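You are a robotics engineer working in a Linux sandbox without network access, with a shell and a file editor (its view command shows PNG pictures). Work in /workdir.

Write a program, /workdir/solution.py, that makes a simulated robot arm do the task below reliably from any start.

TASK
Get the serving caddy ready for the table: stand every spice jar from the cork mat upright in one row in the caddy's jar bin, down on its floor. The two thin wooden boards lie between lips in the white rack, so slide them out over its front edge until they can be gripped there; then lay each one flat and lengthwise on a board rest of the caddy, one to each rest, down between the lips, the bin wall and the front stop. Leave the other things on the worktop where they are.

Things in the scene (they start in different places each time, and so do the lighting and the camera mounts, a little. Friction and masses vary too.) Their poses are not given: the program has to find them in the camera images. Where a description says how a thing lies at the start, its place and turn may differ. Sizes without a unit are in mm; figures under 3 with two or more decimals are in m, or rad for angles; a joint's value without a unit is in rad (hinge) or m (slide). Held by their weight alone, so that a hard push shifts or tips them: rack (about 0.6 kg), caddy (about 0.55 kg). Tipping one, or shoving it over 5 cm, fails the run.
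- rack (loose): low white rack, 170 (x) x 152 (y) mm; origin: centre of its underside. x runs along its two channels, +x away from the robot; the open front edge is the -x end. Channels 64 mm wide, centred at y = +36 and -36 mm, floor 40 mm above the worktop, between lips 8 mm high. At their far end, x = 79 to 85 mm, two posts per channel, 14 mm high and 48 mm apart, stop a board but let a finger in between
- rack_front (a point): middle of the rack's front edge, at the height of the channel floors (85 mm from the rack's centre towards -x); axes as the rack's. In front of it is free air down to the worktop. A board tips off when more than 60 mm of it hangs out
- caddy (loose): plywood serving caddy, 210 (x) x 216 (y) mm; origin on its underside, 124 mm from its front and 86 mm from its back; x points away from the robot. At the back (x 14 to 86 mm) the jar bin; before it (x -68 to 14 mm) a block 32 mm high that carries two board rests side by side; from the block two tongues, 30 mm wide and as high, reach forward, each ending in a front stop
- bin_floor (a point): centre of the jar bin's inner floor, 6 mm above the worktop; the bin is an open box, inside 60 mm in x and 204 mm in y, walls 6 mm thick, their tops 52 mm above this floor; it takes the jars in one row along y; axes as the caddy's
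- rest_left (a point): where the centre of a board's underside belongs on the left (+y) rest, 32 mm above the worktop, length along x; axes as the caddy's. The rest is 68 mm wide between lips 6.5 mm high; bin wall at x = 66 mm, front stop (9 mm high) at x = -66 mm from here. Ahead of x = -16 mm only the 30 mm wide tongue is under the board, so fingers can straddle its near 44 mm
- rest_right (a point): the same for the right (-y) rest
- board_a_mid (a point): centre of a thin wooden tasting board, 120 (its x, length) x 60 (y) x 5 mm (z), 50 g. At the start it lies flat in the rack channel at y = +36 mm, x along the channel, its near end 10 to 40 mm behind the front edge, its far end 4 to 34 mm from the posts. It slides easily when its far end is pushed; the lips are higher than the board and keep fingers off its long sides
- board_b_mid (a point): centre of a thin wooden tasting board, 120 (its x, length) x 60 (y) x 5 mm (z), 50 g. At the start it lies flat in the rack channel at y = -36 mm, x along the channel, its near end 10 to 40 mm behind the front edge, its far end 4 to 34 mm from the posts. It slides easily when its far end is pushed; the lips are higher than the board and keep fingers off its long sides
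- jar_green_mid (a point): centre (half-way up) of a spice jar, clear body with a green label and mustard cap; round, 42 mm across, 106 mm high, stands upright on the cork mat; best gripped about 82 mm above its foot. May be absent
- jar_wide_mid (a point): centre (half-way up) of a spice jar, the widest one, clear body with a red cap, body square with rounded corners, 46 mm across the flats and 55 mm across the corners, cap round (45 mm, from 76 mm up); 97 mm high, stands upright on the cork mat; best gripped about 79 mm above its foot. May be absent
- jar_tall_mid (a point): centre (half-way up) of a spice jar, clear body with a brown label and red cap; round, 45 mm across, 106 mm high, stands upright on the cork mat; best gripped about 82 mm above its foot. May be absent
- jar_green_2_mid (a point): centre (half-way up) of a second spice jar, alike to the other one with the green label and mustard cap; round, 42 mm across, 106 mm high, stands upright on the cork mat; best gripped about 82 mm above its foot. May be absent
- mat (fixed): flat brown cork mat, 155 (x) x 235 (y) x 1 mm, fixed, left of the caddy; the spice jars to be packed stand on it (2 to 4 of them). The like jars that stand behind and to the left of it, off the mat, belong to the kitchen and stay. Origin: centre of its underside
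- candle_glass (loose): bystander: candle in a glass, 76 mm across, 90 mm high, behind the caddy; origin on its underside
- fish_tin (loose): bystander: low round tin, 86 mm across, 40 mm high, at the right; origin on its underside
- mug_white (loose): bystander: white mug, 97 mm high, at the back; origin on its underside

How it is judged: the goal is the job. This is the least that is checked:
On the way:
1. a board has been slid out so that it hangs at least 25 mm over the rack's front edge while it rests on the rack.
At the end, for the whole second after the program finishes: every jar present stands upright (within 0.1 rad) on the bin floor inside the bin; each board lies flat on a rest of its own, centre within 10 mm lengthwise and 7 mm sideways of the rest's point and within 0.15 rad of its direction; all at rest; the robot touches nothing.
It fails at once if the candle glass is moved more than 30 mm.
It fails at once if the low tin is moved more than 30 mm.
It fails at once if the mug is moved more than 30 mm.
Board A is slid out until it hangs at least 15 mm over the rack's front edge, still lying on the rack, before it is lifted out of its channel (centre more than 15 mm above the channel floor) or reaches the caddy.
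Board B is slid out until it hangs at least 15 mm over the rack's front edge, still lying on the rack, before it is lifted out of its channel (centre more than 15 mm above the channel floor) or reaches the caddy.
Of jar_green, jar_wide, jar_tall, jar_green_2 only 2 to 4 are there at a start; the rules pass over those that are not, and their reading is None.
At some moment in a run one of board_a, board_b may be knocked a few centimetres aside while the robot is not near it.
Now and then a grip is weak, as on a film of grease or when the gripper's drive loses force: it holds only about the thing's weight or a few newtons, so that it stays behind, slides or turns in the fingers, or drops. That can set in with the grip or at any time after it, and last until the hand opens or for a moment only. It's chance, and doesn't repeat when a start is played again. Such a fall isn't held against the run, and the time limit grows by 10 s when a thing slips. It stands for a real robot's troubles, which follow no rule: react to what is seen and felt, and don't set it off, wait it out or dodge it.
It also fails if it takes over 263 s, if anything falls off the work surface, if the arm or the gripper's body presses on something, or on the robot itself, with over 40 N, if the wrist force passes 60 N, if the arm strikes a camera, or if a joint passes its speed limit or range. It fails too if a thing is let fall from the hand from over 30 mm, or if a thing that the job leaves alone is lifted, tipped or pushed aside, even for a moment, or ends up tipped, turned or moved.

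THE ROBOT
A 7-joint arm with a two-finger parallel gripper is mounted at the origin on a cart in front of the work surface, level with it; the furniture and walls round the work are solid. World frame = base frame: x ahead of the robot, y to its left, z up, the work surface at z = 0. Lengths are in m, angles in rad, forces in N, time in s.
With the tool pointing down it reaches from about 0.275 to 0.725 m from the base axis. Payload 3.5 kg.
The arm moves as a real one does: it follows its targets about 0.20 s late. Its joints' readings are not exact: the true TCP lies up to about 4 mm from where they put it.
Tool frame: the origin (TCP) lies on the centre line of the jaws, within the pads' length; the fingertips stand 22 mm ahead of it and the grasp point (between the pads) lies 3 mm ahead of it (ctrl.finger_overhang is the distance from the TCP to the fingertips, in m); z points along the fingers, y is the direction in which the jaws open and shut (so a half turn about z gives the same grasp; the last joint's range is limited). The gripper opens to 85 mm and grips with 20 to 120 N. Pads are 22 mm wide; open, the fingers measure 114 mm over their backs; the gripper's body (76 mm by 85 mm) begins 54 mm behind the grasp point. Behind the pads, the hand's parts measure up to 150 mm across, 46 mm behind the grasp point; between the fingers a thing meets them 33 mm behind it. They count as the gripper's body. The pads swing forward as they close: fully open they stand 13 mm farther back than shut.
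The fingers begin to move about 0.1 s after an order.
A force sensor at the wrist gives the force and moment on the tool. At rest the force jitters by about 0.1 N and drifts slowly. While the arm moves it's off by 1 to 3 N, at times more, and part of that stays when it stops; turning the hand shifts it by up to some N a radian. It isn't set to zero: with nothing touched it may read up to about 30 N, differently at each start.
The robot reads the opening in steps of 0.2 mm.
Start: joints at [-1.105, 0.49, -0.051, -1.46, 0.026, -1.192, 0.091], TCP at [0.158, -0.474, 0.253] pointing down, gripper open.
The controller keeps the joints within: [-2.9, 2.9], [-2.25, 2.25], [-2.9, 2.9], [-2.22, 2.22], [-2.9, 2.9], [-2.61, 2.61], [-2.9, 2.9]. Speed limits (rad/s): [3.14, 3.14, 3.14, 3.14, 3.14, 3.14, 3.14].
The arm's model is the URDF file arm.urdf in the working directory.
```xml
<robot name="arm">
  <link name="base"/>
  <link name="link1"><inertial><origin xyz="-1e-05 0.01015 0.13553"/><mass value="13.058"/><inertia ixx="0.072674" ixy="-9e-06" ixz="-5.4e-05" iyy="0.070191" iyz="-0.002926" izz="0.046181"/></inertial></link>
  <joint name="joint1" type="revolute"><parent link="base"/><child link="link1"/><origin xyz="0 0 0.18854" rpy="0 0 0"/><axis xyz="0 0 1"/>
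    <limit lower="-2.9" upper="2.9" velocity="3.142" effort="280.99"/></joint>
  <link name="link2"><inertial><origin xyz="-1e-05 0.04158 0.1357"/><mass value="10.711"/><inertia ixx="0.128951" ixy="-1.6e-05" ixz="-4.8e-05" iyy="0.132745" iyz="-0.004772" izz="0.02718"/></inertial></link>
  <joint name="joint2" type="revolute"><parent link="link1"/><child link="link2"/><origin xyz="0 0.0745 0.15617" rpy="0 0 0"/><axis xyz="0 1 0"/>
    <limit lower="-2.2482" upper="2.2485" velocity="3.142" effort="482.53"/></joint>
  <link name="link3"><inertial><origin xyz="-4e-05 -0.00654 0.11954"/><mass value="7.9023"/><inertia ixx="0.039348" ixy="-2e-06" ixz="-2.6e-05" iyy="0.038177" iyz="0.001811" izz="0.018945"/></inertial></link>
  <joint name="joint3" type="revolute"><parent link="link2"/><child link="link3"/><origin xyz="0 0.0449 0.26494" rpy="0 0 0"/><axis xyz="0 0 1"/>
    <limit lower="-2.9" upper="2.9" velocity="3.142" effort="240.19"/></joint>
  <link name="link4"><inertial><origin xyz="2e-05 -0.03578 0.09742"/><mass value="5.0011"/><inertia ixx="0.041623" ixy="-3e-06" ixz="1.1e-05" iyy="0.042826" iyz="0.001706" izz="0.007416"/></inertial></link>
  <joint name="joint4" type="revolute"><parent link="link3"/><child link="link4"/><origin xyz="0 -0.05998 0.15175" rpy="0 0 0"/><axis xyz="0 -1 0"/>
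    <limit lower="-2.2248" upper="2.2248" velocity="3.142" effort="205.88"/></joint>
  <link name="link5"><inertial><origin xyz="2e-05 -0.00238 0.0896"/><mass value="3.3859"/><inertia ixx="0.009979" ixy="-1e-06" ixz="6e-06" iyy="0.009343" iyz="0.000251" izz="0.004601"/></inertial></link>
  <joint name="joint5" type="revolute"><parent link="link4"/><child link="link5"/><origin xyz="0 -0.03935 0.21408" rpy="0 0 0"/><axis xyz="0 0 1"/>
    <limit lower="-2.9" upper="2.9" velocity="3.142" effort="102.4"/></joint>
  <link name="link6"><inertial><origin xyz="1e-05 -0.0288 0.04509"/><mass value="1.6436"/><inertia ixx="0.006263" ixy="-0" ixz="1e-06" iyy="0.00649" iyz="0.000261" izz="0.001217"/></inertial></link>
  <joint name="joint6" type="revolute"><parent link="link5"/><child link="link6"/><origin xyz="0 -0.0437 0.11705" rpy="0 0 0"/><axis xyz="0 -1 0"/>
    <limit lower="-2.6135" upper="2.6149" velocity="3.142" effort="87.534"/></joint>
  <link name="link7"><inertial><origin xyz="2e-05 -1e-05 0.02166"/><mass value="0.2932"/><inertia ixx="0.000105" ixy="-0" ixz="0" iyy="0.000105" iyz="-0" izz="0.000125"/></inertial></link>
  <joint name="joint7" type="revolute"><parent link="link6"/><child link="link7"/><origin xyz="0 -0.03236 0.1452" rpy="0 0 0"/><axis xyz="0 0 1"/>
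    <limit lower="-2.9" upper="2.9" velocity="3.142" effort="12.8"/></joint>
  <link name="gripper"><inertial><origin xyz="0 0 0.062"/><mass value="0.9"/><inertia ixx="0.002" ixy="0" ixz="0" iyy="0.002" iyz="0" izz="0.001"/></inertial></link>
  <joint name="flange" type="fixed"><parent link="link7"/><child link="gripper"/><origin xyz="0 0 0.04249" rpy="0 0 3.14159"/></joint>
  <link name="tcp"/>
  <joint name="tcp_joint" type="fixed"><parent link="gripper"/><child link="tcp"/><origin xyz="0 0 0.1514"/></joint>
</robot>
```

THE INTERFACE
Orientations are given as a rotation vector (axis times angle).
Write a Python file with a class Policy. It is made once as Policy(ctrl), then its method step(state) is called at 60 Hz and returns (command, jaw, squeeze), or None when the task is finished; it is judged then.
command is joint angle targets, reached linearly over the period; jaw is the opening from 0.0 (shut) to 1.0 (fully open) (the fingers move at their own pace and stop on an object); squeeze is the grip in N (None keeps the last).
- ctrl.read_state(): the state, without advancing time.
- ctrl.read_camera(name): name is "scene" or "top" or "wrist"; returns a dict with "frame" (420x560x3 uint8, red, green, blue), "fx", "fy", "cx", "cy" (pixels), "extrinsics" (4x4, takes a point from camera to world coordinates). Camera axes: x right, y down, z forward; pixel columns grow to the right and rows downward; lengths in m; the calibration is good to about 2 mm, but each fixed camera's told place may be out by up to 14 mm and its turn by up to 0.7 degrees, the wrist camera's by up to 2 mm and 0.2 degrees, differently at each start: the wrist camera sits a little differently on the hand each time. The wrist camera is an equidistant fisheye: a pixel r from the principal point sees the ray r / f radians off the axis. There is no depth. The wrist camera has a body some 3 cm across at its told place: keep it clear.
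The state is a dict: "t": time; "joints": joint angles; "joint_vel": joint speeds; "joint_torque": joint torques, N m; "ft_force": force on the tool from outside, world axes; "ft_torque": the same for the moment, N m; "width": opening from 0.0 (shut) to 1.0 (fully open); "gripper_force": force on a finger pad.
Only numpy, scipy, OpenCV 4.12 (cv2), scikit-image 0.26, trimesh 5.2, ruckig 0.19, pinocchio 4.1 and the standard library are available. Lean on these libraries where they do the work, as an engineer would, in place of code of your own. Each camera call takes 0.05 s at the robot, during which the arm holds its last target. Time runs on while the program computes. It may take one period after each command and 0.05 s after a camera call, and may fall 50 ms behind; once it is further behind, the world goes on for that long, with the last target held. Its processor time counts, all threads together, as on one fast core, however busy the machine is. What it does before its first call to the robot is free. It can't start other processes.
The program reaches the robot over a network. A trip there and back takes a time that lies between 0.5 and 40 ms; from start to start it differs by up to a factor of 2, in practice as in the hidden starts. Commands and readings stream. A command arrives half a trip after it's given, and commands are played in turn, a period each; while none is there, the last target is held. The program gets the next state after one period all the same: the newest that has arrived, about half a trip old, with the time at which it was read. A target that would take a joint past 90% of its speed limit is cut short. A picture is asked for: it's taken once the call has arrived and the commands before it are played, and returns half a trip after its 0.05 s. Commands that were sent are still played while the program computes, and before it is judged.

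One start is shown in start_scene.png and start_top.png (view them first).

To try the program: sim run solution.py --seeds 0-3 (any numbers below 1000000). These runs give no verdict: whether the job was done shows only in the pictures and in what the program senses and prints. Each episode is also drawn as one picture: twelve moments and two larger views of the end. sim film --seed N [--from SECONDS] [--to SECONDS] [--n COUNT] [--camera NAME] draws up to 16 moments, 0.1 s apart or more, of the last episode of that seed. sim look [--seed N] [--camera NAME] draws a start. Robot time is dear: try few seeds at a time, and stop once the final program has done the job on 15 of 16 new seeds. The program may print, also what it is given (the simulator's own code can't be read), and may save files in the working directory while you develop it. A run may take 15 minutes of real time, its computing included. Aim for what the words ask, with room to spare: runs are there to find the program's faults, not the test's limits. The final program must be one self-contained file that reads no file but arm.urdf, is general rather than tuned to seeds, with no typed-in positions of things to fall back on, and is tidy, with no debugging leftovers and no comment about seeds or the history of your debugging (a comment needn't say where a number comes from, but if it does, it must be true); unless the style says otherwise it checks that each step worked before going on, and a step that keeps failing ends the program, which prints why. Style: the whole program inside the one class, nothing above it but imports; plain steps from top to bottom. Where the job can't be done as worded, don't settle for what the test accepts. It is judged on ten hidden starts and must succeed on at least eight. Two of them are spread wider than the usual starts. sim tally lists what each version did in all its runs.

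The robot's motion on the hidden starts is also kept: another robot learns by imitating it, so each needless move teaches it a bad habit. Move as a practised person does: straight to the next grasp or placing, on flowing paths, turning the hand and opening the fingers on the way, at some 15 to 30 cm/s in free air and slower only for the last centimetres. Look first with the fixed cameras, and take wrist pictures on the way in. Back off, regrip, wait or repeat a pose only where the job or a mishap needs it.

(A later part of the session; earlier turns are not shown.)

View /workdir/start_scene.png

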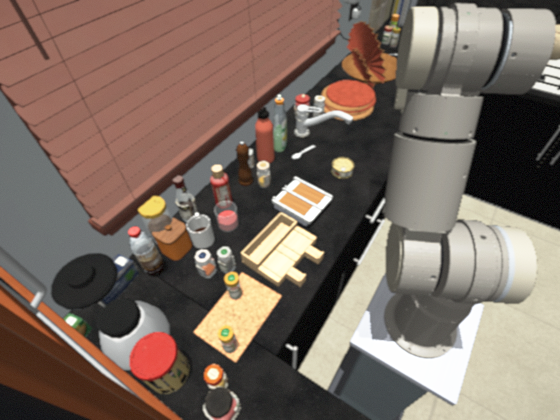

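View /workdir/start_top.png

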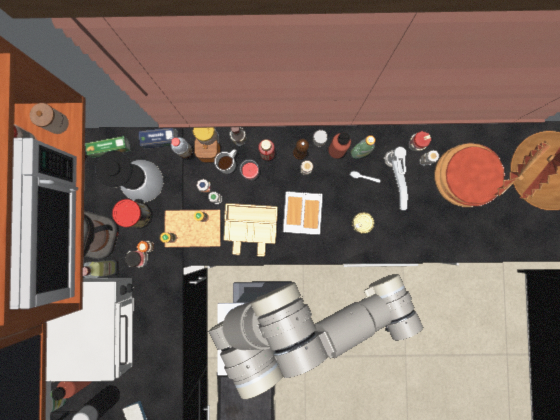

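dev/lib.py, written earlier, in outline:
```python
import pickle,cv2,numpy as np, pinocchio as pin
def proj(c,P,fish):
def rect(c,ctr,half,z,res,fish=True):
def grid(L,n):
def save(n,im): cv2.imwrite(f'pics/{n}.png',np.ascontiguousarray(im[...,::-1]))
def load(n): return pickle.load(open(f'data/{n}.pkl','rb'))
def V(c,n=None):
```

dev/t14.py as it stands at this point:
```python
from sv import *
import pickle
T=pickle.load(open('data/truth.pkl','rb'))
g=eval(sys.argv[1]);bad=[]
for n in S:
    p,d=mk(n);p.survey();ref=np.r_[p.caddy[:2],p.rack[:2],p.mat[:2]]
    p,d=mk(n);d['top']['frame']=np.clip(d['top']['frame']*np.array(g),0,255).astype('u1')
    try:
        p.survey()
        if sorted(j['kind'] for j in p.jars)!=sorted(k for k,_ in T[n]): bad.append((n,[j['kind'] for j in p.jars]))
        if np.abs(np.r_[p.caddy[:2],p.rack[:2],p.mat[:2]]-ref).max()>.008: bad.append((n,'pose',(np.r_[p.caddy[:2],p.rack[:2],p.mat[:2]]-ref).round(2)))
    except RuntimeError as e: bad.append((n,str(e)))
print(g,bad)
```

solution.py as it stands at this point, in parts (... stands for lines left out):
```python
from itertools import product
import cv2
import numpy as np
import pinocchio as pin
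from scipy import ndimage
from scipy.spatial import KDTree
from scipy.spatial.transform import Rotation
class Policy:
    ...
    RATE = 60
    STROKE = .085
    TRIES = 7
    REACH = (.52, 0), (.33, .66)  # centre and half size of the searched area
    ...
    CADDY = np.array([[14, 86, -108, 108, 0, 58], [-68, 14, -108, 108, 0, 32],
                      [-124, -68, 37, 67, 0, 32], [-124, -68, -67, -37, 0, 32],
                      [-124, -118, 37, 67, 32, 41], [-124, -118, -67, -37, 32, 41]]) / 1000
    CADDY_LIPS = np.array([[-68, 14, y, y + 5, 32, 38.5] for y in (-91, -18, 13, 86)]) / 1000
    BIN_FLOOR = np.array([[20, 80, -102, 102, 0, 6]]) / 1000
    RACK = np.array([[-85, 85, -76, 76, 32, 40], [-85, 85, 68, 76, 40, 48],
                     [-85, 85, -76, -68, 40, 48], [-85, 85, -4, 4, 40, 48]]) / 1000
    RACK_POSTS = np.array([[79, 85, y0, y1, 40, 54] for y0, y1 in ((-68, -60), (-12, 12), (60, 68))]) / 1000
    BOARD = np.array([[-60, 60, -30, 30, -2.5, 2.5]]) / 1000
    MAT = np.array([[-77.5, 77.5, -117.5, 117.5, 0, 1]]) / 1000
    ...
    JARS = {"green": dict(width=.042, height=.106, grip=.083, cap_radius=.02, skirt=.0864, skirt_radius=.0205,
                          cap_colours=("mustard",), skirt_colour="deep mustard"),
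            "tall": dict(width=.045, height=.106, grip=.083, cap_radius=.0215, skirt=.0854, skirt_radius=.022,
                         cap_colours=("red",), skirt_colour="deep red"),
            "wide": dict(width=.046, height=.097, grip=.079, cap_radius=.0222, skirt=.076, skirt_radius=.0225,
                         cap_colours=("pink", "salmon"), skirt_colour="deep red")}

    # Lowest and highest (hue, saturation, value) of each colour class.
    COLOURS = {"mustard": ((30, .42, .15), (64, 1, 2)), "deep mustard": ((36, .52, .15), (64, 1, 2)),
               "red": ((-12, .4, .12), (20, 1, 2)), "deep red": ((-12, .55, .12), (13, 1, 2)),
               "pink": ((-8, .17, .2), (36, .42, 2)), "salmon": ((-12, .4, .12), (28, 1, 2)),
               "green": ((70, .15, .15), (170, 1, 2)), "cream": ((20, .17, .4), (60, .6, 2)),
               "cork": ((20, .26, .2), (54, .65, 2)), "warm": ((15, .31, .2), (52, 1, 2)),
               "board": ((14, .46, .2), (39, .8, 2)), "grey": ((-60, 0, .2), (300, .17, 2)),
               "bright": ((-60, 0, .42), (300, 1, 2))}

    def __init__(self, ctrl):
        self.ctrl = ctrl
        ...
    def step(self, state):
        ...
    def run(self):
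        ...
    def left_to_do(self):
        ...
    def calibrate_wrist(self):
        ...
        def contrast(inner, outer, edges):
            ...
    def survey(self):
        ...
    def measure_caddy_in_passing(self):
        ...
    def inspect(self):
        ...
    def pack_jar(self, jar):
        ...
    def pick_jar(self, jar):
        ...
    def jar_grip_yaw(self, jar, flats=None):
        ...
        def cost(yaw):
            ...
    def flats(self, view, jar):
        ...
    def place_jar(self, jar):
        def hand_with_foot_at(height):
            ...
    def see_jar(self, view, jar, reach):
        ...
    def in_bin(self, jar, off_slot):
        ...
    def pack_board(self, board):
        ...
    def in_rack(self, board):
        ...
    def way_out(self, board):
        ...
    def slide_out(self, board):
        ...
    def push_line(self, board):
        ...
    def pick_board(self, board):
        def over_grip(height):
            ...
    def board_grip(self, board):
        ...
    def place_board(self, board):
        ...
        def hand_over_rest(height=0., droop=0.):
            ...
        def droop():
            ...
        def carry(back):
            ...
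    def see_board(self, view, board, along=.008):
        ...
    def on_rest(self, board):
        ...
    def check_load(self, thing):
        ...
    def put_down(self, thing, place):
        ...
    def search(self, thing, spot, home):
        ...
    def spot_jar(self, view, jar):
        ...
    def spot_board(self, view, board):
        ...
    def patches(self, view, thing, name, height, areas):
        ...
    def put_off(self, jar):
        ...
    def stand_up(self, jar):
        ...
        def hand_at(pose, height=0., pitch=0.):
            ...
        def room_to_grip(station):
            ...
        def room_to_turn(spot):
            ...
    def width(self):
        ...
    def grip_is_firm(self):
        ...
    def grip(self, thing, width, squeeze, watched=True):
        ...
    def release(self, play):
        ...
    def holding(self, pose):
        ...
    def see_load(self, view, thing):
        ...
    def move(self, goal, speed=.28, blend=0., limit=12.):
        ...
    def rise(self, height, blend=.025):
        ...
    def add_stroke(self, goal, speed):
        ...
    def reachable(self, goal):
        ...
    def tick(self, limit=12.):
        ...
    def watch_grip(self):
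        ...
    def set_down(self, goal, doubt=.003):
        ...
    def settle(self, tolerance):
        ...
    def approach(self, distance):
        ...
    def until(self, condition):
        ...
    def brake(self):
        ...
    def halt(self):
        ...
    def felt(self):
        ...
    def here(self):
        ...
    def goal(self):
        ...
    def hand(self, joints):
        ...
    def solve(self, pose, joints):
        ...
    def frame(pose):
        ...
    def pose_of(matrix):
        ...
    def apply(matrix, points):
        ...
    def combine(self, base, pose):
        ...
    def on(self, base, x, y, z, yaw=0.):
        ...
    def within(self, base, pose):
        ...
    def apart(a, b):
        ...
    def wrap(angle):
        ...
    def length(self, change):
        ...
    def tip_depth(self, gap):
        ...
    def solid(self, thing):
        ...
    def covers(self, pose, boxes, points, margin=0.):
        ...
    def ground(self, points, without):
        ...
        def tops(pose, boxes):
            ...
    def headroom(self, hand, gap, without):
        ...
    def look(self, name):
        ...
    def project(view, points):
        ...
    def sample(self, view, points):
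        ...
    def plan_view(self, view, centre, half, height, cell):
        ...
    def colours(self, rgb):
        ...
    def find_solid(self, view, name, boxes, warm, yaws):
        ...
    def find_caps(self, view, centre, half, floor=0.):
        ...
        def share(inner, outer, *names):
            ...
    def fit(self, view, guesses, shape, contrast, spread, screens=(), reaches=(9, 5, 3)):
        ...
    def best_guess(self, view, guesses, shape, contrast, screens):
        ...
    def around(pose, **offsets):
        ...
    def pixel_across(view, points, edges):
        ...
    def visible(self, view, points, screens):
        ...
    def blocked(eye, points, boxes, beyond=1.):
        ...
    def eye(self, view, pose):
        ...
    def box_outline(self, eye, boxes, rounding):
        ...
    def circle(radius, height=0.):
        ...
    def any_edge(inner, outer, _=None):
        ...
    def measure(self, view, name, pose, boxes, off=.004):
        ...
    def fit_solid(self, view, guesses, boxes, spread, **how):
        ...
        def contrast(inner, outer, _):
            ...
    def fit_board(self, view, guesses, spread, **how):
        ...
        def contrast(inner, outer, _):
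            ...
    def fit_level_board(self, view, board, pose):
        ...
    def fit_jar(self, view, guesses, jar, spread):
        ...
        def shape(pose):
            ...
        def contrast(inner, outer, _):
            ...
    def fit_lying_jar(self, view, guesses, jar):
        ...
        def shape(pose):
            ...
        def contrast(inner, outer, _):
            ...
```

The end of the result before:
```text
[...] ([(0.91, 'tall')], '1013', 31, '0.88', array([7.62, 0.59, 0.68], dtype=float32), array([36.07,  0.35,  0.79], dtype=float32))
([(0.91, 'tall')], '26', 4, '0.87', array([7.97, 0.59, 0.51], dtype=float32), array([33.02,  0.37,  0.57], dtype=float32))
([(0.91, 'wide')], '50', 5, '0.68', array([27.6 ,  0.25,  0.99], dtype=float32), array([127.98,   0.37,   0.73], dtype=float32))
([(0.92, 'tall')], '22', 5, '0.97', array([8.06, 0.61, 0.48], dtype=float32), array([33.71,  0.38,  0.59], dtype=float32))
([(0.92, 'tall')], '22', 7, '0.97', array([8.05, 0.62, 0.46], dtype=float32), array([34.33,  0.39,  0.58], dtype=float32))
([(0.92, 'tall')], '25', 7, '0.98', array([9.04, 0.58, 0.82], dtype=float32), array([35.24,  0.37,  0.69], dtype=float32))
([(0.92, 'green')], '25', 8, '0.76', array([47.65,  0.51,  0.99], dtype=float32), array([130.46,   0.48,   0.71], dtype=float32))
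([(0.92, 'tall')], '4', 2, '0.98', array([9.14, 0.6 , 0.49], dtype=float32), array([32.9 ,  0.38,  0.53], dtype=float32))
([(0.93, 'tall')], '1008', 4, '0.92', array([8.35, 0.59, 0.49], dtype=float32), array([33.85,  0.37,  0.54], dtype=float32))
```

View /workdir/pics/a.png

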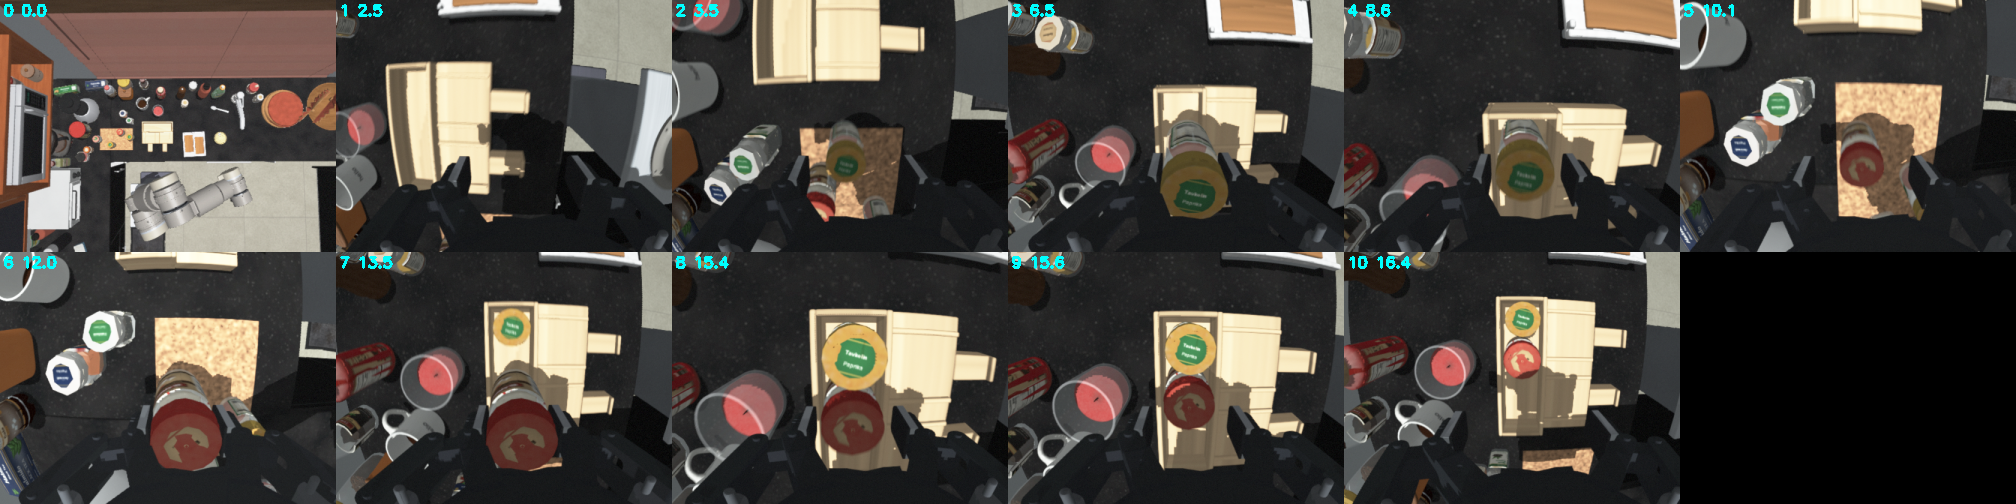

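```bash
cd /workdir; sed -i 's/"cream": ((20, .17, .4), (60, .6, 2))/"cream": ((25, .17, .12), (60, .53, 2))/; s/"green": ((70, .15, .15), (170, 1, 2))/"green": ((70, .15, .12), (170, 1, 2))/; s/"pink": ((-8, .17, .2), (36, .42, 2))/"pink": ((-8, .17, .2), (36, .42, 2))/' solution.py; grep -n '"cream": ' solution.py
cat > dev/t17.py <<'EOF'
from lib import *
import re,sys;sys.path.insert(0,'/workdir')
from solution import Policy
p=Policy.__new__(Policy);p.ctrl=type('c',(),{'finger_overhang':.022});gain=float(sys.argv[1]);bad=[];nj=0;sb=[];ss=[]
for s in sys.argv[2:]:
    P,L,N=load('r'+s)
    for l in N:
        m=re.search(r'#(\d+) fit (fit_jar see_jar|fit_board see_board|fit_solid measure) \[(.*?)\].*share ([\d.]+)',l)
        if not m or float(m[4])<.6: continue
        q=np.array(m[3].split(),float);v=V(P[int(m[1])])
        if 'jar' in m[2]:
            c=[k for k,xy in p.find_caps(v,q[:2],(.055,.055),q[2]) if np.linalg.norm(xy-q[:2])<.015];v['rgb']*=gain;nj+=1
            if not c or not p.see_jar(v,dict(p.JARS[c[0]],kind=c[0],pose=q),.02): bad.append((s,m[1],c))
        elif 'board' in m[2]:
            v['rgb']*=gain;sb.append((round(p.fit_board(v,q,[.01,.01,.004,.05,.03,.05])[1],2),s,m[1]))
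        else:
            v['rgb']*=gain;ss.append((round(p.fit_solid(v,q,p.RACK if q[1]<-.17 else p.CADDY,[.01,.01,.003,0,0,.03])[1],2),s,m[1]))
print(gain,nj,bad,'\n',[(float(a),b,c) for a,b,c in sorted(sb)[:5]],'\n',[(float(a),b,c) for a,b,c in sorted(ss)[:5]])
EOF
export OMP_NUM_THREADS=1; SS="1005 1008 1013 20 21 22 23 24 25 26 27 64 51 9 34 50 57 4 44"; python dev/t11.py | head -12 & python dev/t17.py 1 $SS & python dev/t17.py .7 $SS & python dev/t14.py "(1.04,1,.94)"; wait
```

```text
48:               "green": ((70, .15, .12), (170, 1, 2)), "cream": ((25, .17, .12), (60, .53, 2)),
0.7 160 [] 
 [(0.79, '20', '18'), (0.79, '20', '18'), (0.89, '27', '9'), (0.9, '1008', '8'), (0.9, '25', '21')] 
 [(0.38, '9', '17'), (0.38, '9', '17'), (0.4, '26', '23'), (0.4, '26', '23'), (0.41, '23', '17')]
1.0 160 [] 
 [(0.77, '20', '18'), (0.78, '20', '18'), (0.89, '27', '9'), (0.91, '25', '21'), (0.91, '50', '24')] 
 [(0.37, '9', '17'), (0.37, '9', '17'), (0.4, '26', '23'), (0.4, '26', '23'), (0.41, '23', '17')]
green [[0.97, 58.0], [0.97, 23.0], [0.97, 10.0], [0.97, 23.0], [0.97, 34.0]] [0.0029 0.0031 0.0033 0.0034]
wide [[0.92, 51.0], [0.92, 46.0], [0.92, 39.0], [0.92, 64.0], [0.93, 62.0]] [0.008  0.0083 0.0083 0.0101]
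tall [[0.84, 64.0], [0.85, 4.0], [0.87, 51.0], [0.89, 22.0], [0.9, 36.0]] [0.0023 0.0025 0.0029 0.0049]
[(np.float32(0.49292904), 35, 'green'), (np.float32(0.4969287), 54, 'green'), (np.float32(0.4969287), 60, 'green'), (np.float32(0.5018914), 42, 'green')]
(0.48, 21, 'wide', [0.6, 0.19], True)
(0.48, 21, 'wide', [0.61, 0.19], True)
(0.48, 54, 'wide', [0.61, 0.13], True)
(0.5, 54, 'wide', [0.61, 0.16], True)
(0.5, 59, 'wide', [0.59, 0.16], True)
(0.5, 59, 'wide', [0.6, 0.16], True)
(0.5, 59, 'wide', [0.6, 0.16], True)
(0.51, 34, 'wide', [0.59, 0.16], True)
(1.04, 1, 0.94) []
```

```bash
cd /workdir; awk 'length>120{print NR": "length}' solution.py; sim run solution.py --seeds 2000-2015 > data/final2.txt; grep -v 'printed:\|drawn' data/final2.txt | sed 's/(forces smoothed.*limit)//'; sim tally | tail -1; python - <<'EOF'
import cv2,numpy as np,glob
for k in (0,1):
    W=[]
    for s in range(2000+8*k,2008+8*k):
        im=cv2.imread(glob.glob(f'pics/film_*_{s}.png')[0]);w=im[675:,:600][20:340];t=cv2.resize(im[675:,600:][130:290,90:290],(400,320),interpolation=cv2.INTER_CUBIC)
        x=np.hstack([t,w]);cv2.putText(x,str(s),(5,25),0,.9,(0,255,255),2);W.append(x)
    cv2.imwrite(f'pics/e{k}.png',np.vstack([np.hstack(W[i:i+2]) for i in range(0,8,2)]))
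EOF
```

View /workdir/pics/e0.png

View /workdir/pics/e1.png

```text
seed 2000: ran (40.86 s, 0.6 s of it while the program computed)
  peaks : {'wrist_N': 16.74, 'joint_speed': 0.62}
    22.5 s, first board: the grip went weak
    32.6 s, second board: the grip went weak
    The caddy is ready.
seed 2001: ran (42.45 s, 0.75 s of it while the program computed)
  peaks : {'wrist_N': 16.4, 'joint_speed': 0.6}
    20.3 s, first board: the hand bumped into something
    21.0 s, first board: it does not lie where it was seen
    32.3 s, second board: the hand bumped into something
    33.0 s, second board: it does not lie where it was seen
    36.6 s, second board: the grip went weak
    The caddy is ready.
seed 2002: ran (35.75 s, 0.31 s of it while the program computed)
  peaks : {'wrist_N': 16.45, 'joint_speed': 0.64}
    The caddy is ready.
seed 2003: ran (44.71 s, 0.34 s of it while the program computed)
  peaks : {'wrist_N': 14.73, 'joint_speed': 0.62}
    The caddy is ready.
seed 2004: ran (55.0 s, 0.67 s of it while the program computed)
  peaks : {'wrist_N': 14.57, 'joint_speed': 0.55}
    35.5 s, first board: the grip went weak
    The caddy is ready.
seed 2005: ran (44.88 s, 0.36 s of it while the program computed)
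  peaks : {'wrist_N': 21.68, 'joint_speed': 0.55}
    The caddy is ready.
seed 2006: ran (37.51 s, 0.28 s of it while the program computed)
  peaks : {'wrist_N': 24.46, 'joint_speed': 0.63}
    12.2 s, tall jar: the grip went weak
    The caddy is ready.
seed 2007: ran (36.58 s, 0.37 s of it while the program computed)
  peaks : {'wrist_N': 23.38, 'joint_speed': 0.61}
    The caddy is ready.
seed 2008: ran (36.25 s, 0.25 s of it while the program computed)
  peaks : {'wrist_N': 18.09, 'joint_speed': 0.56}
    The caddy is ready.
seed 2009: ran (37.1 s, 0.32 s of it while the program computed)
  peaks : {'wrist_N': 19.94, 'joint_speed': 0.63}
    The caddy is ready.
seed 2010: ran (53.48 s, 0.33 s of it while the program computed)
  peaks : {'wrist_N': 16.43, 'joint_speed': 0.52}
    21.9 s, wide jar: the grip went weak
    The caddy is ready.
seed 2011: ran (37.36 s, 0.31 s of it while the program computed)
  peaks : {'wrist_N': 15.27, 'joint_speed': 0.62}
    The caddy is ready.
seed 2012: ran (43.47 s, 0.35 s of it while the program computed)
  peaks : {'wrist_N': 23.89, 'joint_speed': 0.61}
    18.9 s, green jar: the grip went weak
    The caddy is ready.
seed 2013: ran (37.18 s, 0.33 s of it while the program computed)
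  peaks : {'wrist_N': 17.77, 'joint_speed': 0.64}
    The caddy is ready.
seed 2014: ran (44.57 s, 0.38 s of it while the program computed)
  peaks : {'wrist_N': 23.01, 'joint_speed': 0.5}
    The caddy is ready.
seed 2015: ran (42.47 s, 0.58 s of it while the program computed)
  peaks : {'wrist_N': 23.52, 'joint_speed': 0.64}
    The caddy is ready.
16 run
version 39, solution.py as it stands: 16 runs, on seeds 2000-2015; peak wrist force 24 N, highest fall 8 mm, largest shift of a thing to be left alone 0 mm
```

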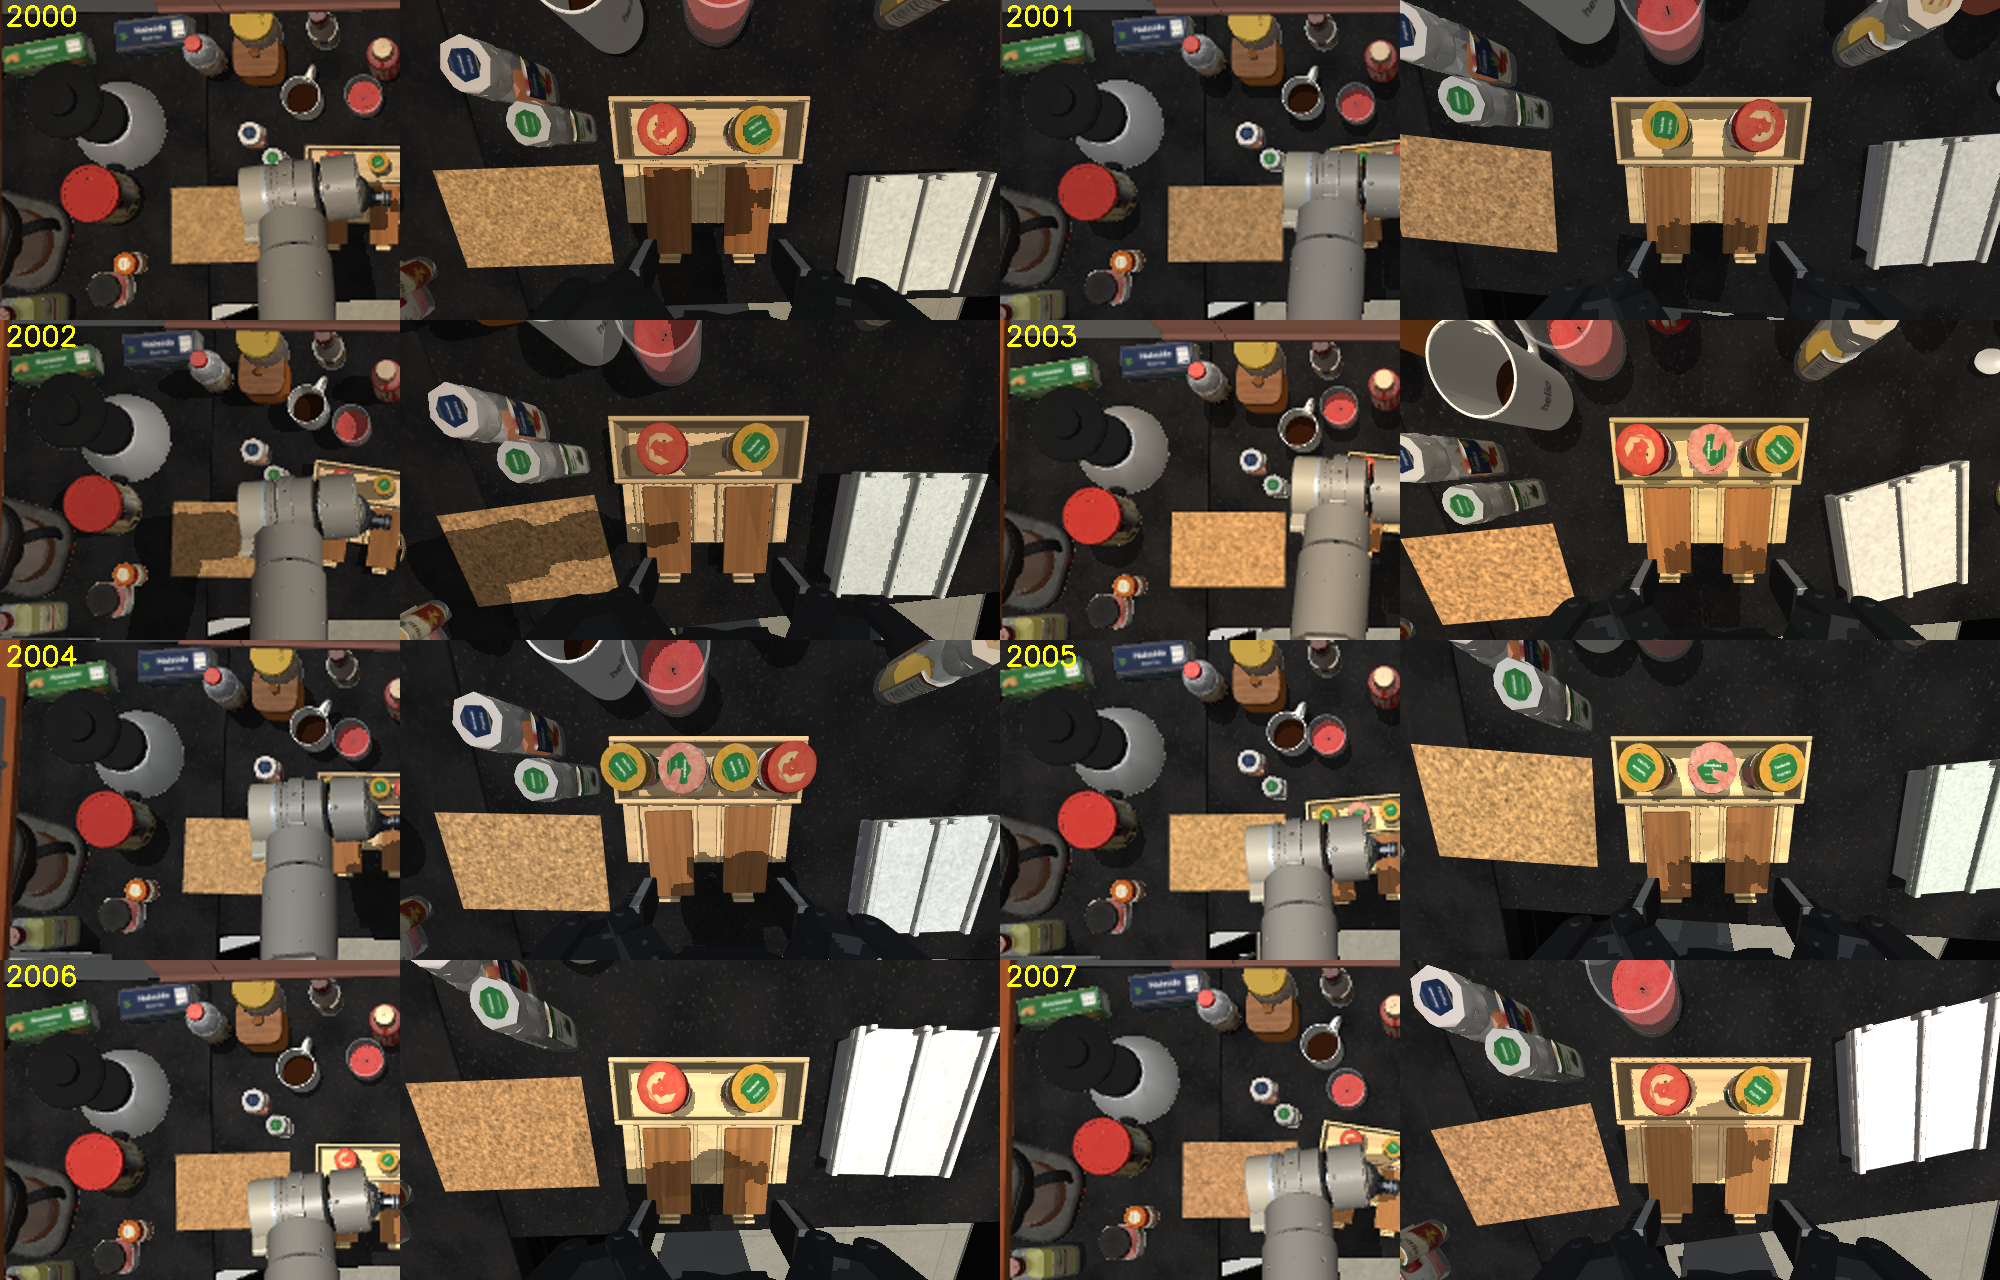

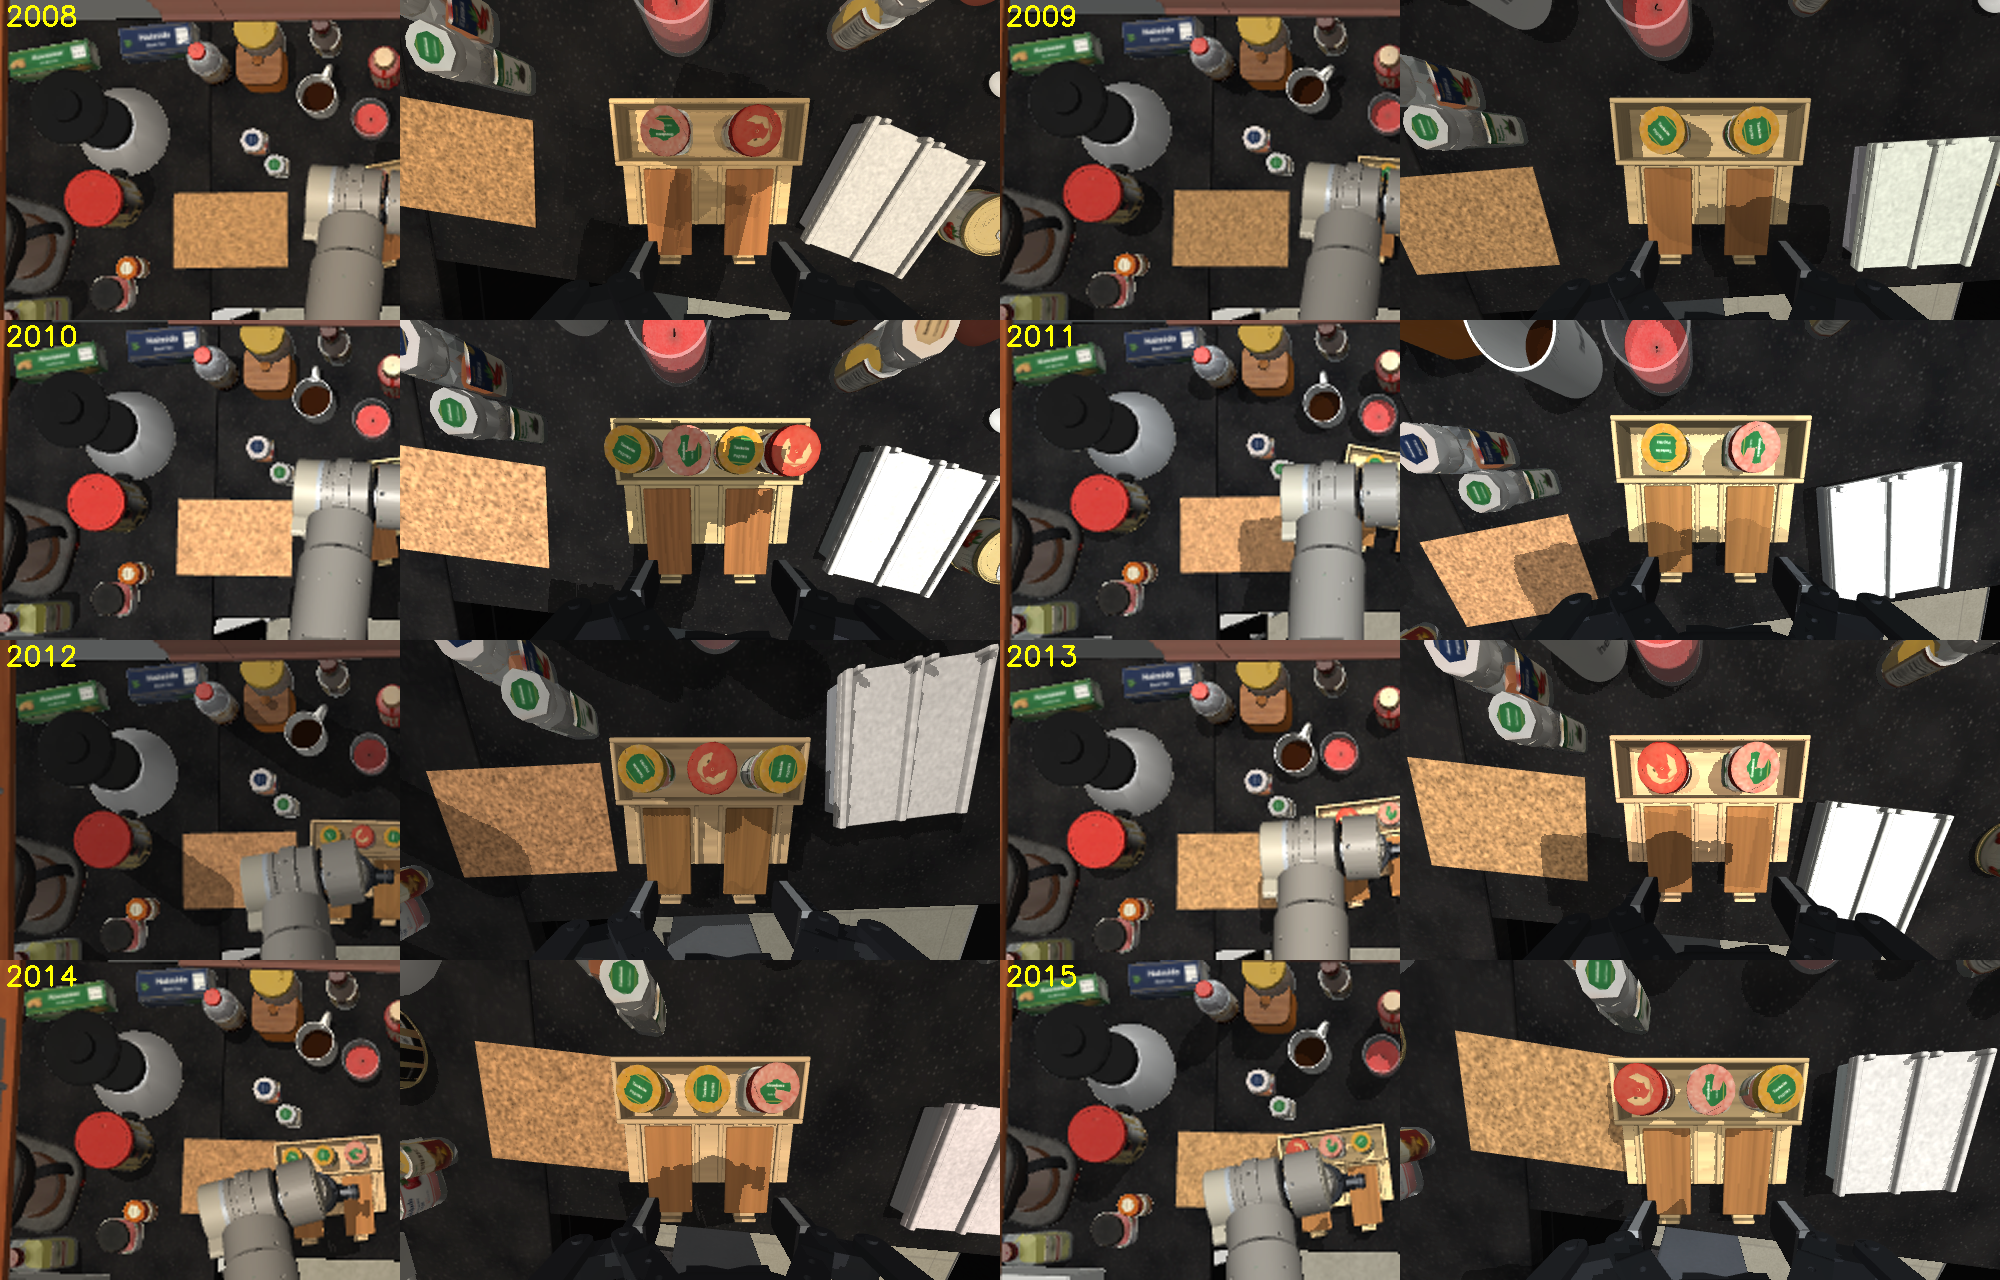

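```bash
cd /workdir; sim film --seed 2001 --from 18.6 --to 23.1 --n 16 --camera wrist; cp pics/$(ls -t pics | head -1) pics/a.png; sed -n 1,22p solution.py; grep -n -i 'seed\|debug\|print(\|open(' solution.py
```

View /workdir/pics/a.png

```text
picture: /workdir/pics/part_4_2001.png
from itertools import product

import cv2
import numpy as np
import pinocchio as pin
from scipy import ndimage
from scipy.spatial import KDTree
from scipy.spatial.transform import Rotation


class Policy:
    """Packs the serving caddy: first the spice jars, then the two boards.

    The job is a generator that yields once per control period. A pose is (x, y, z, roll, pitch, yaw).
    A jar is posed at its foot, a board at its centre, the hand at the TCP with z up the fingers and
    x towards the wrist camera. A step that goes wrong raises RuntimeError and is tried again.
    """

    RATE = 60
    STROKE = .085
    TRIES = 7
    REACH = (.52, 0), (.33, .66)  # centre and half size of the searched area
76:            print("Stopped:", why)
93:                print("The caddy is ready.")
100:                print(f"{self.state['t']:.1f} s, {thing['name']}: {why}")
```

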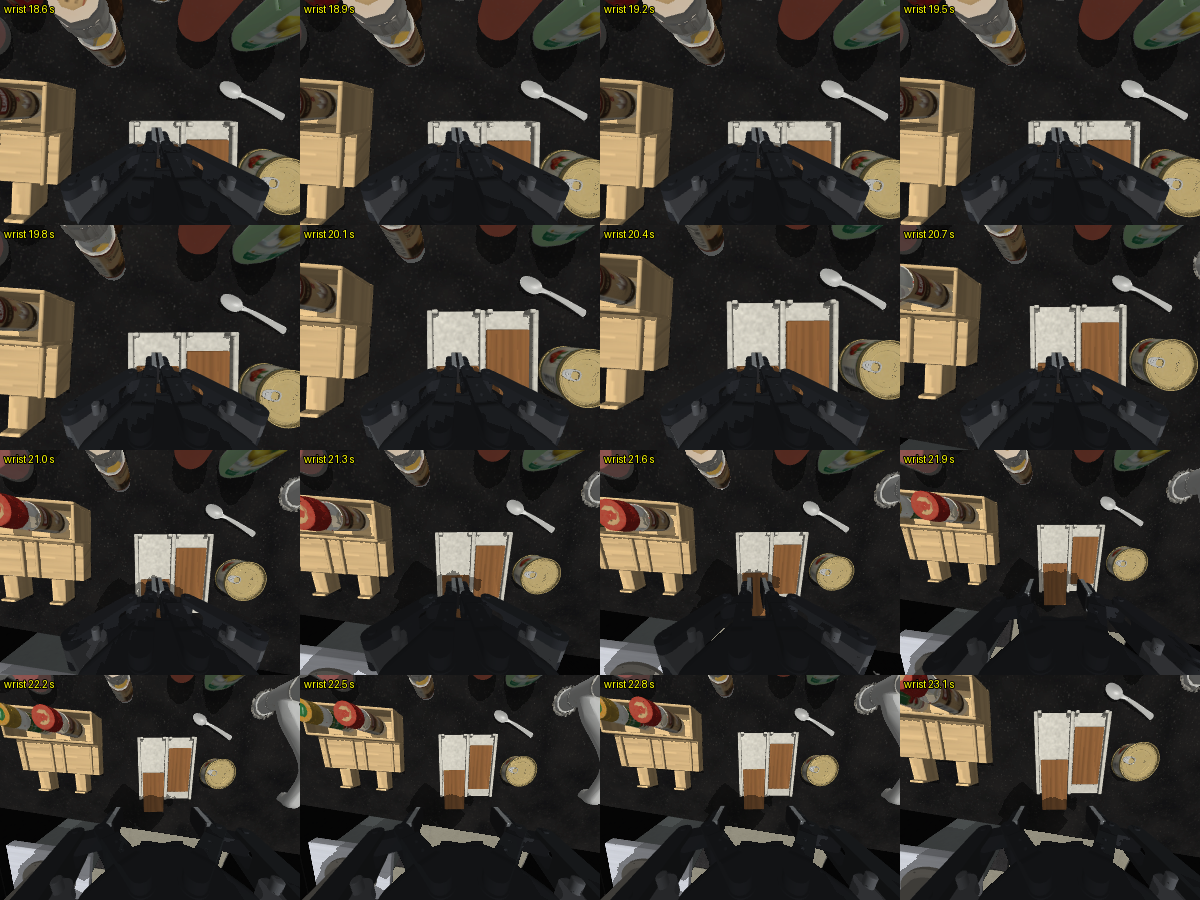

